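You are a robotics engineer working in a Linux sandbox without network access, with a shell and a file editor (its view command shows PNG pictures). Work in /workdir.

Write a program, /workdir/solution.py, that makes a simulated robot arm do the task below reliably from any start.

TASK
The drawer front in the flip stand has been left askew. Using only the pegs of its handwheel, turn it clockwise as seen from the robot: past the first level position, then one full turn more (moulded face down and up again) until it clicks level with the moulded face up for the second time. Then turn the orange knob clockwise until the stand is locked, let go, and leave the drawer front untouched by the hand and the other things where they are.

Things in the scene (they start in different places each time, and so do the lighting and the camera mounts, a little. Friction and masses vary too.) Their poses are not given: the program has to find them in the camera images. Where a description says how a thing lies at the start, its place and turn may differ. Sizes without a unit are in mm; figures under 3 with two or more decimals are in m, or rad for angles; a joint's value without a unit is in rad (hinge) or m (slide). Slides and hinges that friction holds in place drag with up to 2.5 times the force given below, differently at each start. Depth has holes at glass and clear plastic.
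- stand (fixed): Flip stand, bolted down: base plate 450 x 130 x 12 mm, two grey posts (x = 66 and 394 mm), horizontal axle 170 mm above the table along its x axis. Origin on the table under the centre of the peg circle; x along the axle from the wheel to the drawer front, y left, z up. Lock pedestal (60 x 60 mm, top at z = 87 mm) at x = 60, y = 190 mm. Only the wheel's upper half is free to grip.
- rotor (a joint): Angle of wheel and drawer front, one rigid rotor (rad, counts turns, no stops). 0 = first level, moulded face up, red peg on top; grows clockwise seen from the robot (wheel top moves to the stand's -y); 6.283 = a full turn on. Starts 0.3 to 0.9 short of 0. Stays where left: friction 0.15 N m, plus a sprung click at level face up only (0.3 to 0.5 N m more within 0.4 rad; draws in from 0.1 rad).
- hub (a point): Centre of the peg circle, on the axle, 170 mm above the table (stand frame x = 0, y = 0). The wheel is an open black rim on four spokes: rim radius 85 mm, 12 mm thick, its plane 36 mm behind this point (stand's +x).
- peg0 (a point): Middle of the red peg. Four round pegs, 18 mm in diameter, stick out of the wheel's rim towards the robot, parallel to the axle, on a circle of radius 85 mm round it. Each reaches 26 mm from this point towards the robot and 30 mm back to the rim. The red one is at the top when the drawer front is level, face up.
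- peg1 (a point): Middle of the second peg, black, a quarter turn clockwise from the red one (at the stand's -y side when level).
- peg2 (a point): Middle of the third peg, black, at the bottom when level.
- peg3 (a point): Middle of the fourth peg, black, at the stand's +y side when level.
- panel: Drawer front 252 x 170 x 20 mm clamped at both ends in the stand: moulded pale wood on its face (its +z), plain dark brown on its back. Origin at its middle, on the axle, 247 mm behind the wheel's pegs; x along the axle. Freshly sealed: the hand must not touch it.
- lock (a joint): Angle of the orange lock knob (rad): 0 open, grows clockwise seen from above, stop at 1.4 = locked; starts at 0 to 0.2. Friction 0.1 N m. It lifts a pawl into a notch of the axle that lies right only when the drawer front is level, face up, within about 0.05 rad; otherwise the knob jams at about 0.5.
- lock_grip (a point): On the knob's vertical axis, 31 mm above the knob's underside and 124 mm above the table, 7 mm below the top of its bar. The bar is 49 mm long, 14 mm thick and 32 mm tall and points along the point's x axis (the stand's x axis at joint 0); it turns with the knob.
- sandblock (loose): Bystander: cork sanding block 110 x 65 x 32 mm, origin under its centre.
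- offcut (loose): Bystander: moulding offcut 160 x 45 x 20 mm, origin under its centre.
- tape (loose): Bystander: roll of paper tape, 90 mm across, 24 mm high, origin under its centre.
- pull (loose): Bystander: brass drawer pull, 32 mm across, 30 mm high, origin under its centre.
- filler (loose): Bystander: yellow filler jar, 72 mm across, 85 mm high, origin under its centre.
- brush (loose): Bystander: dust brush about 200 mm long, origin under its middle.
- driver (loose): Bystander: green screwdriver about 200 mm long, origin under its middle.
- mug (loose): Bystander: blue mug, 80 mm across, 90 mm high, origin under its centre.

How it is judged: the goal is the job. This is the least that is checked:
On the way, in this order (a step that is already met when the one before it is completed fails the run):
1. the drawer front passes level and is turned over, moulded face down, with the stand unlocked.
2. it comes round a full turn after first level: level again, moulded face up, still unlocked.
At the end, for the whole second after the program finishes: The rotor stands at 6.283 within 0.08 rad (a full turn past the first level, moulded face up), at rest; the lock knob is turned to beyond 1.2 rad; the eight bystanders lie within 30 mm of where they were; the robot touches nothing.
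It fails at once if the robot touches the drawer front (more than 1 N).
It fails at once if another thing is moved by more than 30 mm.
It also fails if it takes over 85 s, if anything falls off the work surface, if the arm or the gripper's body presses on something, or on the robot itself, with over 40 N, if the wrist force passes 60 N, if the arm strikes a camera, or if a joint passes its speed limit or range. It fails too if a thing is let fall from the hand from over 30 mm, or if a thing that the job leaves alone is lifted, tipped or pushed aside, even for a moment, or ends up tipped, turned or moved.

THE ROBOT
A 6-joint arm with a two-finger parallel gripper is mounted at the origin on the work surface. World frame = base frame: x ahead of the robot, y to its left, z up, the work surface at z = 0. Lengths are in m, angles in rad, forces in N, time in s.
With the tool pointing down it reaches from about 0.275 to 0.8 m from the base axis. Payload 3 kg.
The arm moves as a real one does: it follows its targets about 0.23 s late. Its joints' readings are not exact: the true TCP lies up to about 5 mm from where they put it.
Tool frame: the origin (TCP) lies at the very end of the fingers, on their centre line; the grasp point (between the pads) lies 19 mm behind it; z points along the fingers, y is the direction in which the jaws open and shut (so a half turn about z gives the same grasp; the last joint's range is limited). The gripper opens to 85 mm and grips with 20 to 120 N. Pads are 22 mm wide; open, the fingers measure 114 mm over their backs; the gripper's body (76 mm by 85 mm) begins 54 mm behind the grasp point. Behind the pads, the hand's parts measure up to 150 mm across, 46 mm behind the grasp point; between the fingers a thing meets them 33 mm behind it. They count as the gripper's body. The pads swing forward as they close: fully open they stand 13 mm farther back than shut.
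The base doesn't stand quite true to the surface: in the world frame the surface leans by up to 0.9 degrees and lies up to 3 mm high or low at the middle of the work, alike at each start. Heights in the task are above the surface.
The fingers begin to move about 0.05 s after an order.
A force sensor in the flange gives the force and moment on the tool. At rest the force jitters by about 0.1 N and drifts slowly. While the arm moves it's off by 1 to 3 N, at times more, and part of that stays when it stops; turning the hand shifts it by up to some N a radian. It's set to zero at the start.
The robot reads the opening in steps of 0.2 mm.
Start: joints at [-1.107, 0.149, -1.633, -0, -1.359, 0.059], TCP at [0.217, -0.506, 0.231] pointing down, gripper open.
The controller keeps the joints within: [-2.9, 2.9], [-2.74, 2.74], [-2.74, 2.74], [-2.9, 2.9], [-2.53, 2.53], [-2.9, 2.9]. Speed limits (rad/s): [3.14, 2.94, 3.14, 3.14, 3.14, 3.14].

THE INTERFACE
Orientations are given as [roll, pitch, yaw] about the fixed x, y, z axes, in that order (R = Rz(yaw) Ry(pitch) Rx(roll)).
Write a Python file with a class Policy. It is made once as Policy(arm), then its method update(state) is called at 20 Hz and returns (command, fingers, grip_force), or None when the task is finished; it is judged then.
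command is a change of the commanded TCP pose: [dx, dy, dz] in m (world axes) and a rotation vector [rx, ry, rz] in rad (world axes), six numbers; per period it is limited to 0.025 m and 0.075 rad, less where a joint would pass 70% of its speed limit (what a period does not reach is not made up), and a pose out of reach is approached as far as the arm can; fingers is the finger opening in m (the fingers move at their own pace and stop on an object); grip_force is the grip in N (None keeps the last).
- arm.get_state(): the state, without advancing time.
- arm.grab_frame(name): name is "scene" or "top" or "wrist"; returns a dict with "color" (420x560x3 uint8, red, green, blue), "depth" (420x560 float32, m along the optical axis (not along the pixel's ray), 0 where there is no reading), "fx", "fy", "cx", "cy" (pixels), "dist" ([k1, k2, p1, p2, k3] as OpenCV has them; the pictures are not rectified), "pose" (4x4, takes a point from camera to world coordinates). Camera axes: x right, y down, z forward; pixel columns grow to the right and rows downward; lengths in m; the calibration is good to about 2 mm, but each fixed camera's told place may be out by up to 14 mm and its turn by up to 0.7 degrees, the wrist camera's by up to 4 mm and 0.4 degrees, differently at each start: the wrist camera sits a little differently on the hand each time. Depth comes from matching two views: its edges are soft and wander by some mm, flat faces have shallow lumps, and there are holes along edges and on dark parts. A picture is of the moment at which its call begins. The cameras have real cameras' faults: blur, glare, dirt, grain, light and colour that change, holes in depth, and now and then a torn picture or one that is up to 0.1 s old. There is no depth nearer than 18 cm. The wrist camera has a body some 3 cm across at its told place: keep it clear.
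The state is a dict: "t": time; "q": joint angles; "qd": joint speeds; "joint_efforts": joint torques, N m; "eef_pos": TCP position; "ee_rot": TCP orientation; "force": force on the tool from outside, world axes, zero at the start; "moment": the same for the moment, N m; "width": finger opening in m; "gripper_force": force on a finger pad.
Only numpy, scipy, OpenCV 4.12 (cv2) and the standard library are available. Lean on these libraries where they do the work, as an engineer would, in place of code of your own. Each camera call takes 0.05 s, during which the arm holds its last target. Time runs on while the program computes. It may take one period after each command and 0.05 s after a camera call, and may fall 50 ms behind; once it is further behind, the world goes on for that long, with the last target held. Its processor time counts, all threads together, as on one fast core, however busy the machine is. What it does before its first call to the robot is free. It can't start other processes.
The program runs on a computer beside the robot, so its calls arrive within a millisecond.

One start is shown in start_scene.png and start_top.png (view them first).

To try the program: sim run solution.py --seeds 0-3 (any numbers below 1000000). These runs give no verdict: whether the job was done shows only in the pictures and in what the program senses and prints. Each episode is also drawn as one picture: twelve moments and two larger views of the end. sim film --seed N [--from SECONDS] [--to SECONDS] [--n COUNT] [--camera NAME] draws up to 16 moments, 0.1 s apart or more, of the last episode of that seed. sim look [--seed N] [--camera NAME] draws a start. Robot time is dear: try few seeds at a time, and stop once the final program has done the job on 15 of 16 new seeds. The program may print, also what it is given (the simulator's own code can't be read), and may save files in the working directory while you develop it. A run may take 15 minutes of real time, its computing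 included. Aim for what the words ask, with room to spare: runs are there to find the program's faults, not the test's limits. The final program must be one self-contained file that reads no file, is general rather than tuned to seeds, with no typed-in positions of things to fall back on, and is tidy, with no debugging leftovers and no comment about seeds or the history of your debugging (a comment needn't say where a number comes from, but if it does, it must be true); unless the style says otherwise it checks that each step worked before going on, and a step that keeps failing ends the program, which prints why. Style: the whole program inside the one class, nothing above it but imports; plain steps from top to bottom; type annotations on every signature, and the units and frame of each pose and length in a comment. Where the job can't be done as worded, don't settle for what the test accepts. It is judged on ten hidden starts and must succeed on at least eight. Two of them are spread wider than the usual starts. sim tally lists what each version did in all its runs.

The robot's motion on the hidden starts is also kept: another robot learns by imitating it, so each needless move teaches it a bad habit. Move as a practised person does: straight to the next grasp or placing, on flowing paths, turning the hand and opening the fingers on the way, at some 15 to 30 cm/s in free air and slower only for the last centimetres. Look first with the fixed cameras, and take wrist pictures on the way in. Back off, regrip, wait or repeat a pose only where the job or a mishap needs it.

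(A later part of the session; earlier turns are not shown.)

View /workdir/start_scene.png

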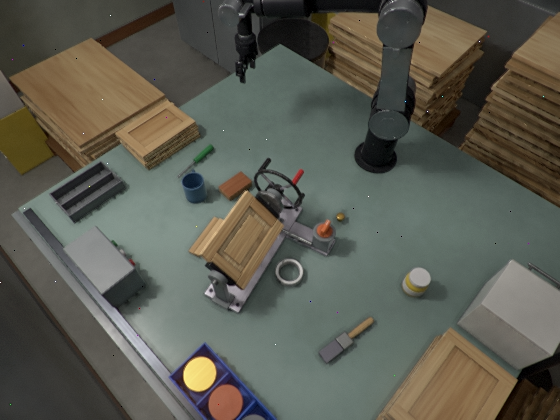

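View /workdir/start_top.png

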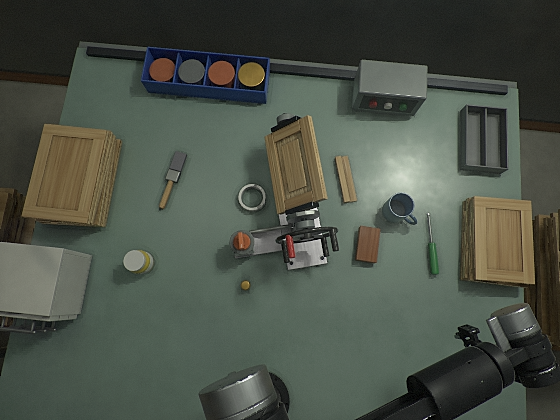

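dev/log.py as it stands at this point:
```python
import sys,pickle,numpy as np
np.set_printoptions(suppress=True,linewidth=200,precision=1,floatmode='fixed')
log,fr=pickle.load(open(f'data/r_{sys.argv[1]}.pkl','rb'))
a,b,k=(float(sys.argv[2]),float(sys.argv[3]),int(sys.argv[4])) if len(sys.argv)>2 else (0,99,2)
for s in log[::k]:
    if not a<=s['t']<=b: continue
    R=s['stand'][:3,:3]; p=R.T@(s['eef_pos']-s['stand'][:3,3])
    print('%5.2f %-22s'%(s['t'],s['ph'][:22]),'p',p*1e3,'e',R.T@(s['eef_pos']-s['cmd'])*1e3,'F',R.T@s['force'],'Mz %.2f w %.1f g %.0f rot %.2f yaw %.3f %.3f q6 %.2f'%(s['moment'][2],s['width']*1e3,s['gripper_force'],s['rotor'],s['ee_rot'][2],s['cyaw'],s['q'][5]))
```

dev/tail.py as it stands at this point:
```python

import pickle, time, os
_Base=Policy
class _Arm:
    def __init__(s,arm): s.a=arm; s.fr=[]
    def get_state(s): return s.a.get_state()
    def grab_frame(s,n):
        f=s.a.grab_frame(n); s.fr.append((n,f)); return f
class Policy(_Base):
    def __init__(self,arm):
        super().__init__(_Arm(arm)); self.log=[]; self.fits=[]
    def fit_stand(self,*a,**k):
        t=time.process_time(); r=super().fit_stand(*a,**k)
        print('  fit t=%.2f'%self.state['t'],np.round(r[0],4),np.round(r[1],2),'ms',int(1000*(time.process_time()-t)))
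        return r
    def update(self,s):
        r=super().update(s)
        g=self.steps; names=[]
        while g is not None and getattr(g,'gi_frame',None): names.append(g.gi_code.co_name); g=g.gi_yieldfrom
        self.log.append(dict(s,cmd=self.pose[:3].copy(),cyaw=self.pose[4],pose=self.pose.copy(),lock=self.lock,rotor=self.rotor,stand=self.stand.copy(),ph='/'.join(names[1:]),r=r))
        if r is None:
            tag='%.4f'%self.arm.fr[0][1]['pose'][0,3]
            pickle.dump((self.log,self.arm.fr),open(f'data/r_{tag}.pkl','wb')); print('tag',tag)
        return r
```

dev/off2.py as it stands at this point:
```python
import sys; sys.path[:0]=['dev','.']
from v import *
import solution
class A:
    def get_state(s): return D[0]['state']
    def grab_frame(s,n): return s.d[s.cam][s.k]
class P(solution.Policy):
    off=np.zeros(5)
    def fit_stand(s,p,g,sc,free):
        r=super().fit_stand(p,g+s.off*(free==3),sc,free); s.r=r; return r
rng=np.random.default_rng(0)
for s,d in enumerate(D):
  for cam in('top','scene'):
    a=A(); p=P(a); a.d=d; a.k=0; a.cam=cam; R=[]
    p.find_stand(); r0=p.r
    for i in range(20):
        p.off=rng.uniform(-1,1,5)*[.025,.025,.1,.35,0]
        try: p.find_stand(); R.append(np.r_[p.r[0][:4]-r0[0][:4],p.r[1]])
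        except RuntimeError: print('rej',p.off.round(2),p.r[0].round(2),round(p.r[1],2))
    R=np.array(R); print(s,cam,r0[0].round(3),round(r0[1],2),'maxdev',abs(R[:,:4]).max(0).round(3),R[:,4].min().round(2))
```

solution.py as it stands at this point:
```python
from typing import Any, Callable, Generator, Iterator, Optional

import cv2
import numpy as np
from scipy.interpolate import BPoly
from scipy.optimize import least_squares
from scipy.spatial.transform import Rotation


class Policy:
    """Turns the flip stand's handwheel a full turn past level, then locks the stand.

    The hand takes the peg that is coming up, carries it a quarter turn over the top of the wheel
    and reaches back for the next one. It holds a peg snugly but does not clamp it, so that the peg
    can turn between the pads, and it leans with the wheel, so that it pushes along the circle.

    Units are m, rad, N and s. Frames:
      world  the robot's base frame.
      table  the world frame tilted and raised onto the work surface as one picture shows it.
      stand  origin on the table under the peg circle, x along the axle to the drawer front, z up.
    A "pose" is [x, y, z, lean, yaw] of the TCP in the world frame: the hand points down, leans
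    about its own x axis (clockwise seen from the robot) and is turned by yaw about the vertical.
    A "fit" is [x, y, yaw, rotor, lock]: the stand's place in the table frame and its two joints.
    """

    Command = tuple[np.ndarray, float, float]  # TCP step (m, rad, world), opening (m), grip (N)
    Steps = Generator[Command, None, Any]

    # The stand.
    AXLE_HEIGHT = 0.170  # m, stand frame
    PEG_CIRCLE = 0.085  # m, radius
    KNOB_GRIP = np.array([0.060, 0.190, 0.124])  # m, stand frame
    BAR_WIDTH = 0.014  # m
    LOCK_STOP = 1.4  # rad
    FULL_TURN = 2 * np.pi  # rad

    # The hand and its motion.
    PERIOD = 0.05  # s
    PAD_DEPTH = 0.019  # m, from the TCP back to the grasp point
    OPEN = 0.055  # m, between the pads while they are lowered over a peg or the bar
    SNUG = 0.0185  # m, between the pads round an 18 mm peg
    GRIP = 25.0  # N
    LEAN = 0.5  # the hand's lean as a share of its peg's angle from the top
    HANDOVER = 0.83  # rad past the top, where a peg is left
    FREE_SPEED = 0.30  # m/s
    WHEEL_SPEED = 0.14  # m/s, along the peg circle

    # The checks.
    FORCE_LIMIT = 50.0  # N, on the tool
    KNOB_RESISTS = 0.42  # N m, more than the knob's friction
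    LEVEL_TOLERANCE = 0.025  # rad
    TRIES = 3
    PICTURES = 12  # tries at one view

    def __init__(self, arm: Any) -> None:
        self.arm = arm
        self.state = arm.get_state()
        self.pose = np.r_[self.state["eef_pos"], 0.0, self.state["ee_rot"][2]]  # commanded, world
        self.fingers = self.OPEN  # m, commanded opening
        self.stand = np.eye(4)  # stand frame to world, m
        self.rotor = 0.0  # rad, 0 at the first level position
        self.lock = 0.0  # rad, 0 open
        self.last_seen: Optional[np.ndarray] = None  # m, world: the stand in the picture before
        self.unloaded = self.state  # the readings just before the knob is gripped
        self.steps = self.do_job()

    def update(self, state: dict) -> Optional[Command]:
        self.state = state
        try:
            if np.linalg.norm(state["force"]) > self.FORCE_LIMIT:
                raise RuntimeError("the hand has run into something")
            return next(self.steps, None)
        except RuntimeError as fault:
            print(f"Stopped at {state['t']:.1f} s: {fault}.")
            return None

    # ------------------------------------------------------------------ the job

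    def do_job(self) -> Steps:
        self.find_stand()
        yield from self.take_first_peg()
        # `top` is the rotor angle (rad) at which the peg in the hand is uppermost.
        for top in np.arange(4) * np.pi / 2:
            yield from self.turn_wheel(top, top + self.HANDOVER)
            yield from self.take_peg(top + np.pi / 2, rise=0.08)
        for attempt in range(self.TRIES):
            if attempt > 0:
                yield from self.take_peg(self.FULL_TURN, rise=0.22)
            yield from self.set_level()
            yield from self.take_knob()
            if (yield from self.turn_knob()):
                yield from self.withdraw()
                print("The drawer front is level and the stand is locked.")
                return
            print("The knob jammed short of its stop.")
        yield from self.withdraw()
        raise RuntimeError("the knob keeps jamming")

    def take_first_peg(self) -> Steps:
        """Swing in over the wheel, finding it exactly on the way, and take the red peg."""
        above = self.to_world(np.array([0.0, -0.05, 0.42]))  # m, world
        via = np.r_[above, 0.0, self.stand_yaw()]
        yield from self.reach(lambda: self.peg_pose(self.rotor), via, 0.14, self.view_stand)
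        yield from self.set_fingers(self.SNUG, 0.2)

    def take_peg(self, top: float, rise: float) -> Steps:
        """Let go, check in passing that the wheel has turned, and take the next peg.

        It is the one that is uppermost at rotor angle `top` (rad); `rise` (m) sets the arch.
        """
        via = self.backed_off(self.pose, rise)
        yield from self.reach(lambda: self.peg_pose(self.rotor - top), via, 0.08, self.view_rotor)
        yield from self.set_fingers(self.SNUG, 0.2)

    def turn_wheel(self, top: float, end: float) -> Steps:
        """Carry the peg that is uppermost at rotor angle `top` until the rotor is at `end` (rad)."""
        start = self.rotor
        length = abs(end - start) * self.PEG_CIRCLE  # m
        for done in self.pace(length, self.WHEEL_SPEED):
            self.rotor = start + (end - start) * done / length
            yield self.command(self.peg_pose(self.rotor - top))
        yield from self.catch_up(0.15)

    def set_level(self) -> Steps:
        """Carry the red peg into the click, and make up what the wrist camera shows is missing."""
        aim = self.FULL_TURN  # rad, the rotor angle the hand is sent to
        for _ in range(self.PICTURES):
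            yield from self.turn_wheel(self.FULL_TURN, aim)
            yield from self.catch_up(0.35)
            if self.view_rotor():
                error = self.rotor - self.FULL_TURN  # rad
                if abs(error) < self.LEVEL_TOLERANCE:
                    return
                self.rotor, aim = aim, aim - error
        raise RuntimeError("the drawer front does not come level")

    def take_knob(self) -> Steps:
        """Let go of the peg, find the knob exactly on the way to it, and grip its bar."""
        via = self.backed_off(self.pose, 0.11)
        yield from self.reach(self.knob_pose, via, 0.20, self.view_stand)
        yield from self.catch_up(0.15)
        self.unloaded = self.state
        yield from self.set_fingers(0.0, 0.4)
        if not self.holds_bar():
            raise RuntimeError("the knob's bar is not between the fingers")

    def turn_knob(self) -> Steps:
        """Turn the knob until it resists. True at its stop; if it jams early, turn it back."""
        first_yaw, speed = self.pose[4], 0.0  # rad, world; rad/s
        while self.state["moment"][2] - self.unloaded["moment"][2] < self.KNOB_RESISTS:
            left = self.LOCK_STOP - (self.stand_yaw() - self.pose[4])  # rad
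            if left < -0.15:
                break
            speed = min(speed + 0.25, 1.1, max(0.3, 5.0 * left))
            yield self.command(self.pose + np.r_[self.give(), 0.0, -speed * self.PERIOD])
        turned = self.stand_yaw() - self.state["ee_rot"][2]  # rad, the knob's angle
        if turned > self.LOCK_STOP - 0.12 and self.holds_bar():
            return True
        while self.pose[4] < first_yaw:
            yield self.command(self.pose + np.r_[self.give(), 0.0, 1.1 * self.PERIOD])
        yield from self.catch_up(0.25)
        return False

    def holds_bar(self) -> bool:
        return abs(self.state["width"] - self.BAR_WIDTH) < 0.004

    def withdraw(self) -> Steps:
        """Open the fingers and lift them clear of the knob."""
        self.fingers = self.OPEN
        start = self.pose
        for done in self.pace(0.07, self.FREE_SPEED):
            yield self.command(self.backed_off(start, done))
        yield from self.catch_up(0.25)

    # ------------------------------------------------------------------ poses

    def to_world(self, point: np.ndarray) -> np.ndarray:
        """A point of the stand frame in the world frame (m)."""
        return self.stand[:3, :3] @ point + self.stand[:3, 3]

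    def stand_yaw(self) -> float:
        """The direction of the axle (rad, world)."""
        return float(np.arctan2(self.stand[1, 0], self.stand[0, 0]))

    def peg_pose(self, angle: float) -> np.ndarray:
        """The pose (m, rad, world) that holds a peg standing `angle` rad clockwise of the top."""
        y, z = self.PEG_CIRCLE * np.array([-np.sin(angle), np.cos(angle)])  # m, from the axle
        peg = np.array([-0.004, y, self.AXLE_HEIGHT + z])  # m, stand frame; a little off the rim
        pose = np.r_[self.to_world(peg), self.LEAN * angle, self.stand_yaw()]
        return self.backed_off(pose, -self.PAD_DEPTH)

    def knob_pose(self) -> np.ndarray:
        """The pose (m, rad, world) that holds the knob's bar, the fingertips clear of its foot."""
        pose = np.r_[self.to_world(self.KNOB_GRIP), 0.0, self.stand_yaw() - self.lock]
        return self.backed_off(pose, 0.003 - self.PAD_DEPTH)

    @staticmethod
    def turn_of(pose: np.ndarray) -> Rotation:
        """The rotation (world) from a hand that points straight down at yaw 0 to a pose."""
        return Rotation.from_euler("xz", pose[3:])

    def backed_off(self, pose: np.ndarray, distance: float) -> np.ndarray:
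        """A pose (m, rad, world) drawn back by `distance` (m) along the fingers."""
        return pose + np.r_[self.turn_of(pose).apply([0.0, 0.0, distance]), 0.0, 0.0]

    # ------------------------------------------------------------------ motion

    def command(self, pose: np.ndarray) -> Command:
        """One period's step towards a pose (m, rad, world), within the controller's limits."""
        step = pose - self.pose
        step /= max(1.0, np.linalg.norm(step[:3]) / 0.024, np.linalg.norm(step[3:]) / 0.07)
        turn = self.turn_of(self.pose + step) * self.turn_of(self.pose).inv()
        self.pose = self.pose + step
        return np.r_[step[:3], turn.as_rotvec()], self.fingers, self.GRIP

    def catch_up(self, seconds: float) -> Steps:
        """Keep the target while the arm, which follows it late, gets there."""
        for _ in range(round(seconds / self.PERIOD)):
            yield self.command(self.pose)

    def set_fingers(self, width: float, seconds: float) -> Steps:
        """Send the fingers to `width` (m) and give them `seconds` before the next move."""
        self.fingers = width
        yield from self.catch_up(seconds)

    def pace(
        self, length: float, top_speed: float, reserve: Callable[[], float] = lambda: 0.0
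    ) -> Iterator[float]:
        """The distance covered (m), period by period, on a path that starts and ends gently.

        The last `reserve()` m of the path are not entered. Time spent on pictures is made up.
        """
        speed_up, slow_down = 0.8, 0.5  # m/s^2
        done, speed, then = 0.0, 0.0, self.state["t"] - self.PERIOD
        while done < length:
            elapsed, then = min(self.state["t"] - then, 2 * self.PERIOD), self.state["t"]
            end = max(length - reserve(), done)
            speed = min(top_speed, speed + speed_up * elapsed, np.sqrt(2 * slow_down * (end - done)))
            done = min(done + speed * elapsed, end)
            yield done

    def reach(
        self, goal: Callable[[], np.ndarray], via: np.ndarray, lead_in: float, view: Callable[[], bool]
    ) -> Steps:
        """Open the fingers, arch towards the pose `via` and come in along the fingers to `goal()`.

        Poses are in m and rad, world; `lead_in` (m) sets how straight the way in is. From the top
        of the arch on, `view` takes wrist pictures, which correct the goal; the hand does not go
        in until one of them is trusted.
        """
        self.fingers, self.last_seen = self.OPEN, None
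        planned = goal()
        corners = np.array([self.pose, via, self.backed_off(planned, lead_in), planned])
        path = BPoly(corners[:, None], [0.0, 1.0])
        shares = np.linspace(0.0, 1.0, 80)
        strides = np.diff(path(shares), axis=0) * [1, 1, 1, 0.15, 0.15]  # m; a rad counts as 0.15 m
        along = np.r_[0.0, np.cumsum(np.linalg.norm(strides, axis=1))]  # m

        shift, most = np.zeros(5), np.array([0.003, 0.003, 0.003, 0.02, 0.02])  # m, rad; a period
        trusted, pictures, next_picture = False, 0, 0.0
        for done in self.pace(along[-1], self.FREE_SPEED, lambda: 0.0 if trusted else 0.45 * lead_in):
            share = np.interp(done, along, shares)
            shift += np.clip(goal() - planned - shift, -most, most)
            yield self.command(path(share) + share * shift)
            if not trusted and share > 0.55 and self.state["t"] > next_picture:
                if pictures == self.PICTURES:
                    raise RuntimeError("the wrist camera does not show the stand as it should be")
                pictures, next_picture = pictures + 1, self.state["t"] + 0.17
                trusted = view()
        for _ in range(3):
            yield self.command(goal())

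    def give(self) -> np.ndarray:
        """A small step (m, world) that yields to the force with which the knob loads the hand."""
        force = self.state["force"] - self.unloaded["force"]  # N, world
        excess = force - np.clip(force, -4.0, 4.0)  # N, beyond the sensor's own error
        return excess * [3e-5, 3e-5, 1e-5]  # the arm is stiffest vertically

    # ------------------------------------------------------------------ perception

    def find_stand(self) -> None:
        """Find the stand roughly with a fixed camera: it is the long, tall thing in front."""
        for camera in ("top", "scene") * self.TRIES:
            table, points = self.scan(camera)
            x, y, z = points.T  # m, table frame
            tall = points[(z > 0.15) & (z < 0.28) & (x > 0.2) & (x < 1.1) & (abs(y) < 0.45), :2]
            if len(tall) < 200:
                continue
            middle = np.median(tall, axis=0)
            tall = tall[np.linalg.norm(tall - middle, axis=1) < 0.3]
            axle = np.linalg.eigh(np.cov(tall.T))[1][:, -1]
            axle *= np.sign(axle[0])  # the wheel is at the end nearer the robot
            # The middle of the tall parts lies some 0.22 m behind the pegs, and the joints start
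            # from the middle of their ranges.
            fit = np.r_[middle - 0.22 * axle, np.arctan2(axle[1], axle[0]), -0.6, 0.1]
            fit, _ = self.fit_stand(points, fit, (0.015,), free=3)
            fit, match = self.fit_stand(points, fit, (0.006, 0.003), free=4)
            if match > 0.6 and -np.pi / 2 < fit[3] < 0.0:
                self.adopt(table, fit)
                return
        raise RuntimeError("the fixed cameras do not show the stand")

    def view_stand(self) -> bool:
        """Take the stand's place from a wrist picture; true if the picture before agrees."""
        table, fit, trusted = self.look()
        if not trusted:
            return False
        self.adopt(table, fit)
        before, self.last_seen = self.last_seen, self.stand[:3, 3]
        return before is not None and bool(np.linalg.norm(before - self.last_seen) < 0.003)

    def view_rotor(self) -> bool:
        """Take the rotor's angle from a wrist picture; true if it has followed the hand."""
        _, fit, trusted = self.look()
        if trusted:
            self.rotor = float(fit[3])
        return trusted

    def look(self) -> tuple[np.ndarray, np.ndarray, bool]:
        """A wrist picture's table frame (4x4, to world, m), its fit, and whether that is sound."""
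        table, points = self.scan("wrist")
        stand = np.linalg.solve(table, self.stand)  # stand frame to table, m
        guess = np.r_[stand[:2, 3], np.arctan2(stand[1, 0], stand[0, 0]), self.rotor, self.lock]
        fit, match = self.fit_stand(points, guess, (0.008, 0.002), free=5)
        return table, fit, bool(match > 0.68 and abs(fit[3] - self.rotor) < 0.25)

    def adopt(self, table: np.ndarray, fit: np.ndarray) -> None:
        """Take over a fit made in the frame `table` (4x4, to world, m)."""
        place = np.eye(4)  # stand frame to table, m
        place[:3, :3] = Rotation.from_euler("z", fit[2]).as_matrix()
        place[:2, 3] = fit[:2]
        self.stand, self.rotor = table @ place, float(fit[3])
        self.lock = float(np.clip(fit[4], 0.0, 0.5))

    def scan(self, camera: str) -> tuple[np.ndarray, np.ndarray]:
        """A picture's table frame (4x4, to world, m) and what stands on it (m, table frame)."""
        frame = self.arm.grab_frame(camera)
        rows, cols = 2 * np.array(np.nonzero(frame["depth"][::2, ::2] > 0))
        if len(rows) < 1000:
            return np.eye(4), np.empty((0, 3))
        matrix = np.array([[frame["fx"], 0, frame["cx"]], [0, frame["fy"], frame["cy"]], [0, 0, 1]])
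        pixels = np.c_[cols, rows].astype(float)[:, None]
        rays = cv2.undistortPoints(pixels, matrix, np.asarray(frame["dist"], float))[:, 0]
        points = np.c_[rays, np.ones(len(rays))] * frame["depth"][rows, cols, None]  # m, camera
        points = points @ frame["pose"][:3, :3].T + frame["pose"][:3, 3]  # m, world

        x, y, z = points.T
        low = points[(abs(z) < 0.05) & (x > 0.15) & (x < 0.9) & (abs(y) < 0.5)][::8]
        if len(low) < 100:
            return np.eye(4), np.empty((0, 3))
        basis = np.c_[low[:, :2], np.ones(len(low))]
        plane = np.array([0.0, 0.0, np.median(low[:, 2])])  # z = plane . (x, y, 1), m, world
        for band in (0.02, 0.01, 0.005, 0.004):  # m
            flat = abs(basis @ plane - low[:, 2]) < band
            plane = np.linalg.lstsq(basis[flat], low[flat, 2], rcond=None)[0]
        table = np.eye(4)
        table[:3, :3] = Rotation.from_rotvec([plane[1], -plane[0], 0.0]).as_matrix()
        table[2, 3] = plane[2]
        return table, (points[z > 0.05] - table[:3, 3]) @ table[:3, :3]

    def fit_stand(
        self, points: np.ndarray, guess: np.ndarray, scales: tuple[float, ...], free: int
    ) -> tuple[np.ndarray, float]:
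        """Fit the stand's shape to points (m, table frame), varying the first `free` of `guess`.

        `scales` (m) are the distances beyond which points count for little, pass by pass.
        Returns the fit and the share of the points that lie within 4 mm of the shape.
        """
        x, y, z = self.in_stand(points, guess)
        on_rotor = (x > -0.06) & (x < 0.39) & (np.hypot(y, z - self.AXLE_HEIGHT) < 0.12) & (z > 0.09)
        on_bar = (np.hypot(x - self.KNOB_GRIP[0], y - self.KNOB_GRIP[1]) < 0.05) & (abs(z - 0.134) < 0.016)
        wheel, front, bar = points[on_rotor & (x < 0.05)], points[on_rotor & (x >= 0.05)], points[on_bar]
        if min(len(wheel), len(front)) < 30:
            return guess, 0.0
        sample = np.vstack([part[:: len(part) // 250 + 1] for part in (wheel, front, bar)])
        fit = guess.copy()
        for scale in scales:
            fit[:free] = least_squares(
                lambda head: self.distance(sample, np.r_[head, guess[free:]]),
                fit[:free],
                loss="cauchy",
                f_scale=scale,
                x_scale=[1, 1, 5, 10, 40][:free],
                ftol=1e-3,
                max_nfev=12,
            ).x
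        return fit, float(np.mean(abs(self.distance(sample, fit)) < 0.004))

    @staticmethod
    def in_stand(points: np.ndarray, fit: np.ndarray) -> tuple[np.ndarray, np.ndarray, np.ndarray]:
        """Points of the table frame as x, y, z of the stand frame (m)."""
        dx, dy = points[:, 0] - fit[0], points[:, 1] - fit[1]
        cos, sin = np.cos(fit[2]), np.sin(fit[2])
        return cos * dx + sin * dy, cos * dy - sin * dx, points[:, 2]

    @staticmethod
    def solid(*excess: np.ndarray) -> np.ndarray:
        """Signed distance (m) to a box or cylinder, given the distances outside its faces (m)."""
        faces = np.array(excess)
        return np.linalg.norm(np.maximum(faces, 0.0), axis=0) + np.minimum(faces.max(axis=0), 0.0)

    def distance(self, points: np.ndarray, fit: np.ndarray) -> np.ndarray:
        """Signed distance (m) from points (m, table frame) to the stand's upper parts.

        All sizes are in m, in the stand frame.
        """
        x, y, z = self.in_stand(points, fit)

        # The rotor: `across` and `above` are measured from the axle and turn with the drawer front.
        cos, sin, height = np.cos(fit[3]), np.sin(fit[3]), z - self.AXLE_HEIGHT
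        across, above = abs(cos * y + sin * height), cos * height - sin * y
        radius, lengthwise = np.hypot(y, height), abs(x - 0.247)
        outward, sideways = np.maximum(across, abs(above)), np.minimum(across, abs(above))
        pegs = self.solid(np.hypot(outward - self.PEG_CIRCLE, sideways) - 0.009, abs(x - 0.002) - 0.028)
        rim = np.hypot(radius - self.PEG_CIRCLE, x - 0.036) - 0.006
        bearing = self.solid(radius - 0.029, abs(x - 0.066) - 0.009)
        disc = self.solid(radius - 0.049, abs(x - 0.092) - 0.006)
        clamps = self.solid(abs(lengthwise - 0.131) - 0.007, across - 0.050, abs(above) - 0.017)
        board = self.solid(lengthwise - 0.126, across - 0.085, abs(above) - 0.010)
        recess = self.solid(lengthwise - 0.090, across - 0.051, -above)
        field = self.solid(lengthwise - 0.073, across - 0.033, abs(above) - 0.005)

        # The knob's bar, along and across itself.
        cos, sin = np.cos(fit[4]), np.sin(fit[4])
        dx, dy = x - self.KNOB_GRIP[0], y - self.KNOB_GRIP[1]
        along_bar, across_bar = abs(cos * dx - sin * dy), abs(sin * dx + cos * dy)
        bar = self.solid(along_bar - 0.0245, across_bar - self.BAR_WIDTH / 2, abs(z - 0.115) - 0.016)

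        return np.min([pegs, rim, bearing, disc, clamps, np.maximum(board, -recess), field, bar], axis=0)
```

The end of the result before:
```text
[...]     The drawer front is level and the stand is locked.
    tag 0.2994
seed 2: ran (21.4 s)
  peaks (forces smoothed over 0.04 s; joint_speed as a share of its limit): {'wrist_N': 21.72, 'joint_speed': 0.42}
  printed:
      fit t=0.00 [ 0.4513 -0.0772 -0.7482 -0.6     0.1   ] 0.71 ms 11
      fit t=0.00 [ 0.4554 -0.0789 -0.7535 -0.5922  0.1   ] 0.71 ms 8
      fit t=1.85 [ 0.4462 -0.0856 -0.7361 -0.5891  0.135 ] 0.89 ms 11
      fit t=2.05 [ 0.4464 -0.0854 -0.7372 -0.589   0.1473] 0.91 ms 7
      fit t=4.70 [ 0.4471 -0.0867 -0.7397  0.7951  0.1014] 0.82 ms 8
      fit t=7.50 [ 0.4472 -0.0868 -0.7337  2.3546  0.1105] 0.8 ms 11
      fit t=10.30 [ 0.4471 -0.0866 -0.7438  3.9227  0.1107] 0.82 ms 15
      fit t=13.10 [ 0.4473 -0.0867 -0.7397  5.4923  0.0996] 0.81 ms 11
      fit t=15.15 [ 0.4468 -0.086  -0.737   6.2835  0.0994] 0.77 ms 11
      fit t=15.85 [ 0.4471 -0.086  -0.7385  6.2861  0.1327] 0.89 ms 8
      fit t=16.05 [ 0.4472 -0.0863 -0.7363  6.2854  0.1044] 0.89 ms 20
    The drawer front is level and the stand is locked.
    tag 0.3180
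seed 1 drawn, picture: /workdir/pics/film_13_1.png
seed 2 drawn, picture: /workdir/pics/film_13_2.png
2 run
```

```bash
cd /workdir; python3 - <<'E'
s=open('solution.py').read()
a=s.index("            # The middle of the tall parts lies"); b=s.index("            if match > 0.6 and")
s=s[:a]+'''            # The middle of the tall parts lies some 0.22 m behind the pegs.
            place = np.r_[middle - 0.22 * axle, np.arctan2(axle[1], axle[0])]  # m, rad, table frame
            results = []
            for rotor in (-0.3, -0.6, -0.9):
                fit, _ = self.fit_stand(points, np.r_[place, rotor, 0.1], (0.015,), free=3)
                results.append(self.fit_stand(points, fit, (0.006, 0.003), free=4))
            fit, match = max(results, key=lambda result: result[1])
'''+s[b:]
open('solution.py','w').write(s)
E
sed -i 's/s.r=r; return r/return r\n    def adopt(s,t,f): s.r=(f,1.)/; s/\[.025,.025,.1,.35,0\]/[.025,.025,.1,.15,0]/; s/^        except RuntimeError.*/        except RuntimeError: print("rej",p.off.round(2))/' dev/off2.py; OMP_NUM_THREADS=1 python3 dev/off2.py
cat > dev/clear.py <<'E'
import sys,pickle,numpy as np
from scipy.spatial.transform import Rotation as R
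for tag in sys.argv[1:]:
    log,fr=pickle.load(open(f'data/r_{tag}.pkl','rb'))
    out={}; seg=[]; prev=None
    for s in log:
        ph=s['ph'].split('/'); key=ph[0]+('/reach' if 'reach' in ph else '')
        if key!=prev: seg.append([key,s['t'],0,99,0]); prev=key
        seg[-1][2]=max(seg[-1][2],np.linalg.norm(s['force'])); seg[-1][4]=max(seg[-1][4],s['moment'][2])
        if 'reach' in ph and s['width']>.05:
            Rt=R.from_euler('xyz',s['ee_rot']).as_matrix()
            for k in range(4):
                a=s['rotor']+k*np.pi/2
                p=Rt.T@((s['stand']@[0,-.085*np.sin(a),.17+.085*np.cos(a),1])[:3]-s['eef_pos'])
                if abs(p[0])>.04: continue
                dy=max(abs(abs(p[1])-(s['width']/2+.007))-.007,0); dz=max(p[2]+.004,0)
                seg[-1][3]=min(seg[-1][3],1e3*(np.hypot(dy,dz)-.009))
    print(tag,' | '.join('%s F%.0f'%(k[5:9]+k[-2:],f)+(' c%.0f'%c if c<99 else '')+(' M%.2f'%m if m>.3 else '') for k,t,f,c,m in seg))
    k=[s for s in log if s['ph']=='turn_knob'][-1]; print('    knob',round(np.arctan2(k['stand'][1,0],k['stand'][0,0])-k['ee_rot'][2],3),'q6max',round(max(abs(s['q'][5]) for s in log),2),'q5min',round(min(abs(s['q'][4]) for s in log),2))
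E
python3 dev/clear.py 0.2994 0.3180;  python3 dev/log.py 0.2994 3.5 7 2; python3 dev/log.py 0.2994 18.3 99 2
```

```bash
cd /workdir; sim film --seed 1 --from 3 --to 7.5 --n 16 --camera scene
```

```text
0 top [ 0.457  0.053 -0.468 -0.609  0.1  ] 1.0 maxdev [0.004 0.003 0.004 0.004] 1.0
0 scene [ 0.437  0.054 -0.453 -0.605  0.1  ] 1.0 maxdev [0.005 0.004 0.011 0.02 ] 1.0
1 top [ 0.488  0.022  0.43  -0.873  0.1  ] 1.0 maxdev [0.007 0.002 0.008 0.012] 1.0
1 scene [ 0.509  0.006  0.431 -0.877  0.1  ] 1.0 maxdev [0.001 0.001 0.004 0.008] 1.0
2 top [ 0.454 -0.077 -0.755 -0.594  0.1  ] 1.0 maxdev [0.005 0.008 0.019 0.01 ] 1.0
2 scene [ 0.439 -0.072 -0.733 -0.595  0.1  ] 1.0 maxdev [0.002 0.002 0.011 0.015] 1.0
3 top [ 0.445 -0.045 -0.261 -0.717  0.1  ] 1.0 maxdev [0.007 0.003 0.004 0.006] 1.0
3 scene [ 0.452 -0.039 -0.249 -0.718  0.1  ] 1.0 maxdev [0.002 0.001 0.007 0.012] 1.0
4 top [ 0.517 -0.015 -0.539 -0.605  0.1  ] 1.0 maxdev [0.001 0.001 0.004 0.005] 1.0
4 scene [ 0.522 -0.024 -0.51  -0.617  0.1  ] 1.0 maxdev [0.002 0.002 0.009 0.016] 1.0
5 top [ 0.444 -0.06   0.047 -0.424  0.1  ] 1.0 maxdev [0.008 0.003 0.01  0.005] 1.0
5 scene [ 0.454 -0.07   0.071 -0.417  0.1  ] 1.0 maxdev [0.001 0.    0.007 0.018] 1.0
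0.2994 firsch F9 c16 | firseg F8 | wheeel F22 | peg/ch F10 c0 | pegeg F8 | wheeel F22 | peg/ch F10 c-0 | pegeg F8 | wheeel F22 | peg/ch F12 c-0 | pegeg F8 | wheeel F22 | peg/ch F12 c-0 | pegeg F8 | evelel F21 | knobch F16 c14 | knobob F14 | knobob F14 | rawaw F11 M0.97 |  F1
    knob 1.4 q6max 1.51 q5min 1.11
0.3180 firsch F2 c16 | firseg F2 | wheeel F15 | peg/ch F5 c3 | pegeg F1 | wheeel F9 | peg/ch F4 c2 | pegeg F1 | wheeel F10 | peg/ch F4 c3 | pegeg F1 | wheeel F10 | peg/ch F4 c2 | pegeg F1 | evelel F14 | knobch F6 c18 | knobob F17 | knobob F22 M0.32 | rawaw F12 M1.09 |  F2
    knob 1.404 q6max 2.3 q5min 1.16
 3.55 turn_wheel             p [ -3.7  57.3 209.3] e [  0.2  11.7 -10.2] F [ 5.0 12.9  0.8] Mz 0.19 w 18.4 g 3 rot -0.65 yaw 0.448 0.447 q6 0.18
 3.65 turn_wheel             p [ -5.6  55.1 207.3] e [ -1.7  19.8 -19.3] F [ 6.5 18.4 -0.2] Mz 0.27 w 18.7 g 5 rot -0.49 yaw 0.455 0.447 q6 0.14
 3.75 turn_wheel             p [ -5.6  51.2 209.1] e [ -1.7  27.2 -22.7] F [ 3.4 21.8  2.3] Mz -0.05 w 18.7 g 6 rot -0.32 yaw 0.456 0.447 q6 0.08
 3.85 turn_wheel             p [ -5.5  43.2 216.3] e [ -1.6  31.3 -18.6] F [ 2.9 19.2  3.3] Mz -0.04 w 18.7 g 5 rot -0.16 yaw 0.454 0.447 q6 -0.01
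 3.95 turn_wheel             p [ -5.5  33.0 223.9] e [ -1.6  33.4 -12.1] F [ 1.8 16.8  2.7] Mz 0.03 w 18.7 g 4 rot 0.00 yaw 0.451 0.447 q6 -0.10
 4.05 turn_wheel             p [ -5.6  22.3 228.7] e [-1.7 35.1 -6.2] F [ 3.2 19.9  7.5] Mz 0.02 w 18.7 g 6 rot 0.17 yaw 0.450 0.447 q6 -0.20
 4.15 turn_wheel             p [ -5.7  10.4 231.4] e [-1.7 35.2 -0.1] F [ 3.6 14.1  6.2] Mz 0.06 w 18.4 g 4 rot 0.33 yaw 0.449 0.447 q6 -0.29
 4.25 turn_wheel             p [ -5.9  -2.4 231.8] e [-2.0 33.7  5.6] F [3.2 9.4 3.2] Mz 0.08 w 18.4 g 2 rot 0.50 yaw 0.448 0.447 q6 -0.38
 4.35 turn_wheel             p [ -6.0 -13.5 230.6] e [-2.1 32.7 11.6] F [ 2.6 13.6  8.5] Mz 0.09 w 18.4 g 4 rot 0.66 yaw 0.448 0.447 q6 -0.46
 4.45 turn_wheel             p [ -5.9 -25.6 227.0] e [-2.0 27.4 14.5] F [2.6 9.0 5.8] Mz 0.09 w 18.4 g 2 rot 0.79 yaw 0.448 0.447 q6 -0.53
 4.55 turn_wheel             p [ -6.0 -36.6 221.3] e [-2.0 18.6 11.3] F [4.7 9.0 7.3] Mz 0.10 w 18.4 g 3 rot 0.83 yaw 0.447 0.447 q6 -0.59
 4.65 turn_wheel/catch_up    p [ -6.0 -45.3 215.0] e [-2.1  9.8  5.0] F [3.7 6.4 5.8] Mz 0.09 w 18.4 g 2 rot 0.83 yaw 0.445 0.447 q6 -0.64
 4.75 take_peg/reach         p [ -6.2 -51.2 210.0] e [-2.2  4.7 -1.8] F [5.0 6.6 4.9] Mz 0.03 w 18.4 g 2 rot 0.83 yaw 0.444 0.447 q6 -0.67
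 4.85 take_peg/reach         p [ -6.0 -53.6 208.5] e [ -2.0   5.1 -12.9] F [4.2 3.9 0.4] Mz 0.08 w 24.4 g 0 rot 0.83 yaw 0.445 0.447 q6 -0.69
 4.95 take_peg/reach         p [ -5.3 -55.3 210.6] e [ -1.3   2.3 -27.4] F [ 3.4  3.5 -0.7] Mz 0.08 w 39.2 g 0 rot 0.83 yaw 0.445 0.447 q6 -0.69
 5.05 take_peg/reach         p [ -4.6 -56.7 216.3] e [ -0.5 -11.9 -38.5] F [3.5 4.7 0.3] Mz 0.08 w 53.8 g 0 rot 0.83 yaw 0.447 0.447 q6 -0.69
 5.15 take_peg/reach         p [ -4.5 -57.7 225.1] e [ -0.3 -33.6 -39.6] F [ 3.5  2.9 -1.1] Mz 0.09 w 54.9 g 0 rot 0.83 yaw 0.439 0.447 q6 -0.68
 5.25 take_peg/reach         p [ -5.0 -53.5 241.5] e [ -0.9 -51.8 -26.5] F [ 3.6  3.4 -0.7] Mz 0.10 w 54.9 g 0 rot 0.83 yaw 0.436 0.447 q6 -0.63
 5.35 take_peg/reach         p [ -4.7 -39.7 253.6] e [ -0.3 -60.3 -10.7] F [3.1 2.5 0.5] Mz 0.07 w 54.9 g 0 rot 0.75 yaw 0.432 0.447 q6 -0.56
 5.50 take_peg/reach         p [ -5.6 -12.0 263.8] e [ -1.4 -53.5  10.8] F [3.2 4.5 0.5] Mz 0.09 w 54.9 g 0 rot 0.75 yaw 0.433 0.447 q6 -0.42
 5.60 take_peg/reach         p [ -5.8   4.8 264.0] e [ -1.8 -52.4  31.5] F [3.7 6.2 0.1] Mz 0.12 w 54.9 g 0 rot 0.75 yaw 0.427 0.447 q6 -0.31
 5.70 take_peg/reach         p [ -6.8  22.2 256.8] e [ -2.8 -34.8  37.7] F [3.1 5.5 0.1] Mz 0.10 w 54.9 g 0 rot 0.75 yaw 0.421 0.447 q6 -0.17
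 5.80 take_peg/reach         p [ -7.3  37.8 243.8] e [ -3.4 -17.1  32.5] F [ 4.0  7.0 -0.9] Mz 0.11 w 54.9 g 0 rot 0.75 yaw 0.424 0.447 q6 -0.04
 5.90 take_peg/reach         p [ -6.6  47.1 230.5] e [-2.7 -7.5 20.1] F [ 3.5  8.2 -1.4] Mz 0.13 w 54.9 g 0 rot 0.75 yaw 0.431 0.447 q6 0.05
 6.00 take_peg/reach         p [ -5.5  50.6 222.2] e [-1.6 -4.0 11.7] F [ 2.4  6.6 -0.7] Mz 0.11 w 54.9 g 0 rot 0.75 yaw 0.435 0.447 q6 0.10
 6.10 take_peg/set_fingers/c p [ -4.5  51.6 218.1] e [-0.6 -3.0  7.6] F [ 3.6  7.3 -0.7] Mz 0.13 w 54.9 g 0 rot 0.75 yaw 0.437 0.447 q6 0.12
 6.20 take_peg/set_fingers/c p [ -3.9  52.2 215.6] e [-0.0 -2.4  5.1] F [ 3.3  7.6 -0.4] Mz 0.14 w 41.8 g 0 rot 0.75 yaw 0.440 0.447 q6 0.13
 6.30 turn_wheel             p [ -3.9  52.9 214.1] e [ 0.1  1.9 -0.4] F [ 3.4  7.1 -1.0] Mz 0.13 w 26.7 g 0 rot 0.82 yaw 0.442 0.447 q6 0.14
 6.40 turn_wheel             p [ -3.8  53.3 213.5] e [ 0.1 11.1 -8.6] F [ 1.0 14.3  0.6] Mz -0.01 w 18.7 g 3 rot 0.97 yaw 0.444 0.447 q6 0.14
 6.50 turn_wheel             p [ -5.1  53.1 212.0] e [ -1.2  21.5 -16.6] F [ 5.8 11.4 -0.5] Mz 0.21 w 18.4 g 2 rot 1.14 yaw 0.457 0.447 q6 0.11
 6.60 turn_wheel             p [ -4.7  50.9 214.0] e [ -0.8  31.0 -19.1] F [-0.2 21.1  1.8] Mz -0.19 w 18.4 g 6 rot 1.30 yaw 0.461 0.447 q6 0.04
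 6.70 turn_wheel             p [ -4.5  43.0 221.2] e [ -0.6  35.2 -14.3] F [-1.2 17.6  4.0] Mz -0.08 w 18.4 g 5 rot 1.47 yaw 0.460 0.447 q6 -0.04
 6.80 turn_wheel             p [ -4.1  32.7 227.3] e [-0.1 37.3 -8.5] F [ 2.4 17.1  3.3] Mz 0.00 w 18.4 g 4 rot 1.63 yaw 0.458 0.447 q6 -0.14
 6.90 turn_wheel             p [ -3.9  21.3 231.2] e [ 0.0 38.2 -2.7] F [ 3.3 14.8  4.3] Mz 0.04 w 18.4 g 4 rot 1.80 yaw 0.456 0.447 q6 -0.23
 7.00 turn_wheel             p [ -3.9   9.3 233.2] e [-0.0 38.0  3.2] F [ 3.2 13.3  5.3] Mz 0.05 w 18.4 g 4 rot 1.96 yaw 0.455 0.447 q6 -0.32
18.35 take_knob/catch_up     p [ 61.8 188.2 117.6] e [ 1.8 -1.8  9.6] F [4.2 5.3 0.2] Mz 0.11 w 54.9 g 0 rot 6.29 yaw 0.344 0.348 q6 0.12
18.45 take_knob/set_fingers/ p [ 61.0 188.9 113.1] e [ 1.0 -1.0  5.1] F [3.0 5.6 0.0] Mz 0.08 w 54.9 g 0 rot 6.29 yaw 0.346 0.348 q6 0.12
18.55 take_knob/set_fingers/ p [ 60.8 189.4 111.1] e [ 0.7 -0.6  3.1] F [3.7 5.2 0.1] Mz 0.10 w 49.2 g 0 rot 6.29 yaw 0.347 0.348 q6 0.12
18.65 take_knob/set_fingers/ p [ 60.5 189.6 110.1] e [ 0.5 -0.3  2.1] F [4.1 5.0 0.1] Mz 0.10 w 34.3 g 0 rot 6.29 yaw 0.347 0.348 q6 0.12
18.75 take_knob/set_fingers/ p [ 60.3 189.7 109.4] e [ 0.3 -0.2  1.4] F [4.1 4.4 0.1] Mz 0.10 w 19.3 g 0 rot 6.29 yaw 0.348 0.348 q6 0.12
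18.85 turn_knob              p [ 60.3 188.7 109.5] e [ 0.3 -1.2  1.5] F [-1.8  3.4  9.3] Mz -0.00 w 13.4 g 30 rot 6.29 yaw 0.349 0.335 q6 0.12
18.95 turn_knob              p [ 60.3 188.7 109.5] e [ 0.3 -1.3  1.4] F [-2.0  4.0  9.5] Mz 0.05 w 13.4 g 30 rot 6.29 yaw 0.348 0.273 q6 0.12
19.05 turn_knob              p [ 60.3 188.7 109.5] e [ 0.3 -1.3  1.2] F [-2.1  5.1  9.4] Mz 0.20 w 13.4 g 30 rot 6.29 yaw 0.336 0.168 q6 0.13
19.15 turn_knob              p [ 60.3 188.7 109.5] e [ 0.4 -1.3  1.1] F [-2.5  6.5  9.3] Mz 0.21 w 13.4 g 30 rot 6.29 yaw 0.294 0.058 q6 0.17
19.25 turn_knob              p [ 60.3 188.8 109.5] e [ 0.5 -1.2  1.0] F [-0.8  9.2 10.2] Mz 0.21 w 13.4 g 30 rot 6.29 yaw 0.222 -0.052 q6 0.24
19.35 turn_knob              p [ 60.4 189.0 109.5] e [ 0.5 -1.0  0.9] F [0.3 6.3 8.3] Mz 0.21 w 13.4 g 30 rot 6.29 yaw 0.132 -0.162 q6 0.34
19.45 turn_knob              p [ 60.4 189.1 109.5] e [ 0.6 -0.9  0.9] F [1.3 6.1 8.3] Mz 0.19 w 13.4 g 30 rot 6.29 yaw 0.031 -0.272 q6 0.44
19.55 turn_knob              p [ 60.5 189.3 109.5] e [ 0.6 -0.8  0.8] F [4.3 7.3 6.7] Mz 0.20 w 13.4 g 30 rot 6.29 yaw -0.075 -0.382 q6 0.54
19.65 turn_knob              p [ 60.5 189.4 109.5] e [ 0.7 -0.6  0.8] F [6.1 7.9 5.8] Mz 0.19 w 13.4 g 30 rot 6.29 yaw -0.183 -0.492 q6 0.65
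19.75 turn_knob              p [ 60.7 189.5 109.5] e [ 0.8 -0.5  0.7] F [5.6 7.5 5.4] Mz 0.17 w 13.4 g 30 rot 6.29 yaw -0.292 -0.602 q6 0.76
19.85 turn_knob              p [ 60.8 189.6 109.5] e [ 1.0 -0.4  0.7] F [6.1 8.0 5.0] Mz 0.17 w 13.4 g 30 rot 6.29 yaw -0.402 -0.712 q6 0.87
19.95 turn_knob              p [ 60.9 189.7 109.6] e [ 1.1 -0.4  0.7] F [6.8 8.8 4.9] Mz 0.18 w 13.4 g 30 rot 6.29 yaw -0.512 -0.814 q6 0.98
20.05 turn_knob              p [ 61.1 189.8 109.6] e [ 1.2 -0.3  0.7] F [7.6 9.0 3.5] Mz 0.15 w 13.4 g 30 rot 6.29 yaw -0.621 -0.875 q6 1.09
20.15 turn_knob              p [ 61.2 189.9 109.6] e [ 1.3 -0.3  0.7] F [9.3 8.4 3.0] Mz 0.17 w 13.4 g 29 rot 6.29 yaw -0.721 -0.910 q6 1.19
20.25 turn_knob              p [ 61.3 189.9 109.6] e [ 1.4 -0.3  0.7] F [9.5 7.9 2.7] Mz 0.14 w 13.4 g 29 rot 6.29 yaw -0.800 -0.940 q6 1.27
20.35 turn_knob              p [ 61.5 190.0 109.6] e [ 1.4 -0.3  0.7] F [8.4 7.5 3.0] Mz 0.14 w 13.4 g 29 rot 6.29 yaw -0.858 -0.970 q6 1.33
20.45 turn_knob              p [ 61.5 190.0 109.6] e [ 1.4 -0.3  0.7] F [10.7  6.8  1.6] Mz 0.15 w 13.4 g 29 rot 6.29 yaw -0.901 -1.000 q6 1.37
20.55 turn_knob              p [ 61.6 190.0 109.6] e [ 1.3 -0.2  0.7] F [8.9 6.6 3.1] Mz 0.14 w 13.4 g 29 rot 6.29 yaw -0.938 -1.030 q6 1.41
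20.65 withdraw               p [ 61.6 190.0 109.6] e [ 1.3 -0.3 -1.3] F [8.4 5.2 3.6] Mz 0.67 w 13.4 g 30 rot 6.29 yaw -0.969 -1.045 q6 1.44
20.75 withdraw               p [ 61.4 189.8 109.5] e [  1.2  -0.4 -11.4] F [ 0.9 -0.3  0.4] Mz 0.02 w 19.3 g 0 rot 6.29 yaw -1.001 -1.045 q6 1.47
20.85 withdraw               p [ 60.9 189.8 109.5] e [  0.7  -0.5 -29.4] F [ 1.0  0.4 -0.3] Mz 0.02 w 34.1 g 0 rot 6.29 yaw -1.022 -1.045 q6 1.49
20.95 withdraw               p [ 56.3 189.7 110.7] e [ -3.9  -0.6 -46.9] F [ 0.5  0.1 -1.6] Mz 0.02 w 49.2 g 0 rot 6.29 yaw -1.033 -1.045 q6 1.50
21.05 withdraw               p [ 56.0 189.7 122.9] e [ -4.2  -0.6 -47.8] F [ 0.8 -0.1 -1.0] Mz 0.02 w 54.9 g 0 rot 6.29 yaw -1.038 -1.045 q6 1.51
21.15 withdraw               p [ 58.9 189.9 142.1] e [ -1.2  -0.6 -36.1] F [ 1.5  0.2 -1.0] Mz 0.02 w 54.9 g 0 rot 6.29 yaw -1.040 -1.045 q6 1.51
21.25 withdraw/catch_up      p [ 60.3 189.9 158.5] e [  0.1  -0.5 -20.3] F [ 0.6  0.3 -0.7] Mz 0.00 w 54.9 g 0 rot 6.29 yaw -1.041 -1.045 q6 1.51
21.35 withdraw/catch_up      p [ 60.5 190.6 169.5] e [ 0.3  0.2 -9.3] F [0.4 0.5 0.1] Mz 0.01 w 54.9 g 0 rot 6.29 yaw -1.043 -1.045 q6 1.51
21.45 withdraw/catch_up      p [ 60.4 190.7 175.0] e [ 0.2  0.3 -3.8] F [0.9 0.5 0.3] Mz 0.02 w 54.9 g 0 rot 6.29 yaw -1.043 -1.045 q6 1.51
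```

```text
picture: /workdir/pics/part_0_1.png
```

View /workdir/pics/part_0_1.png

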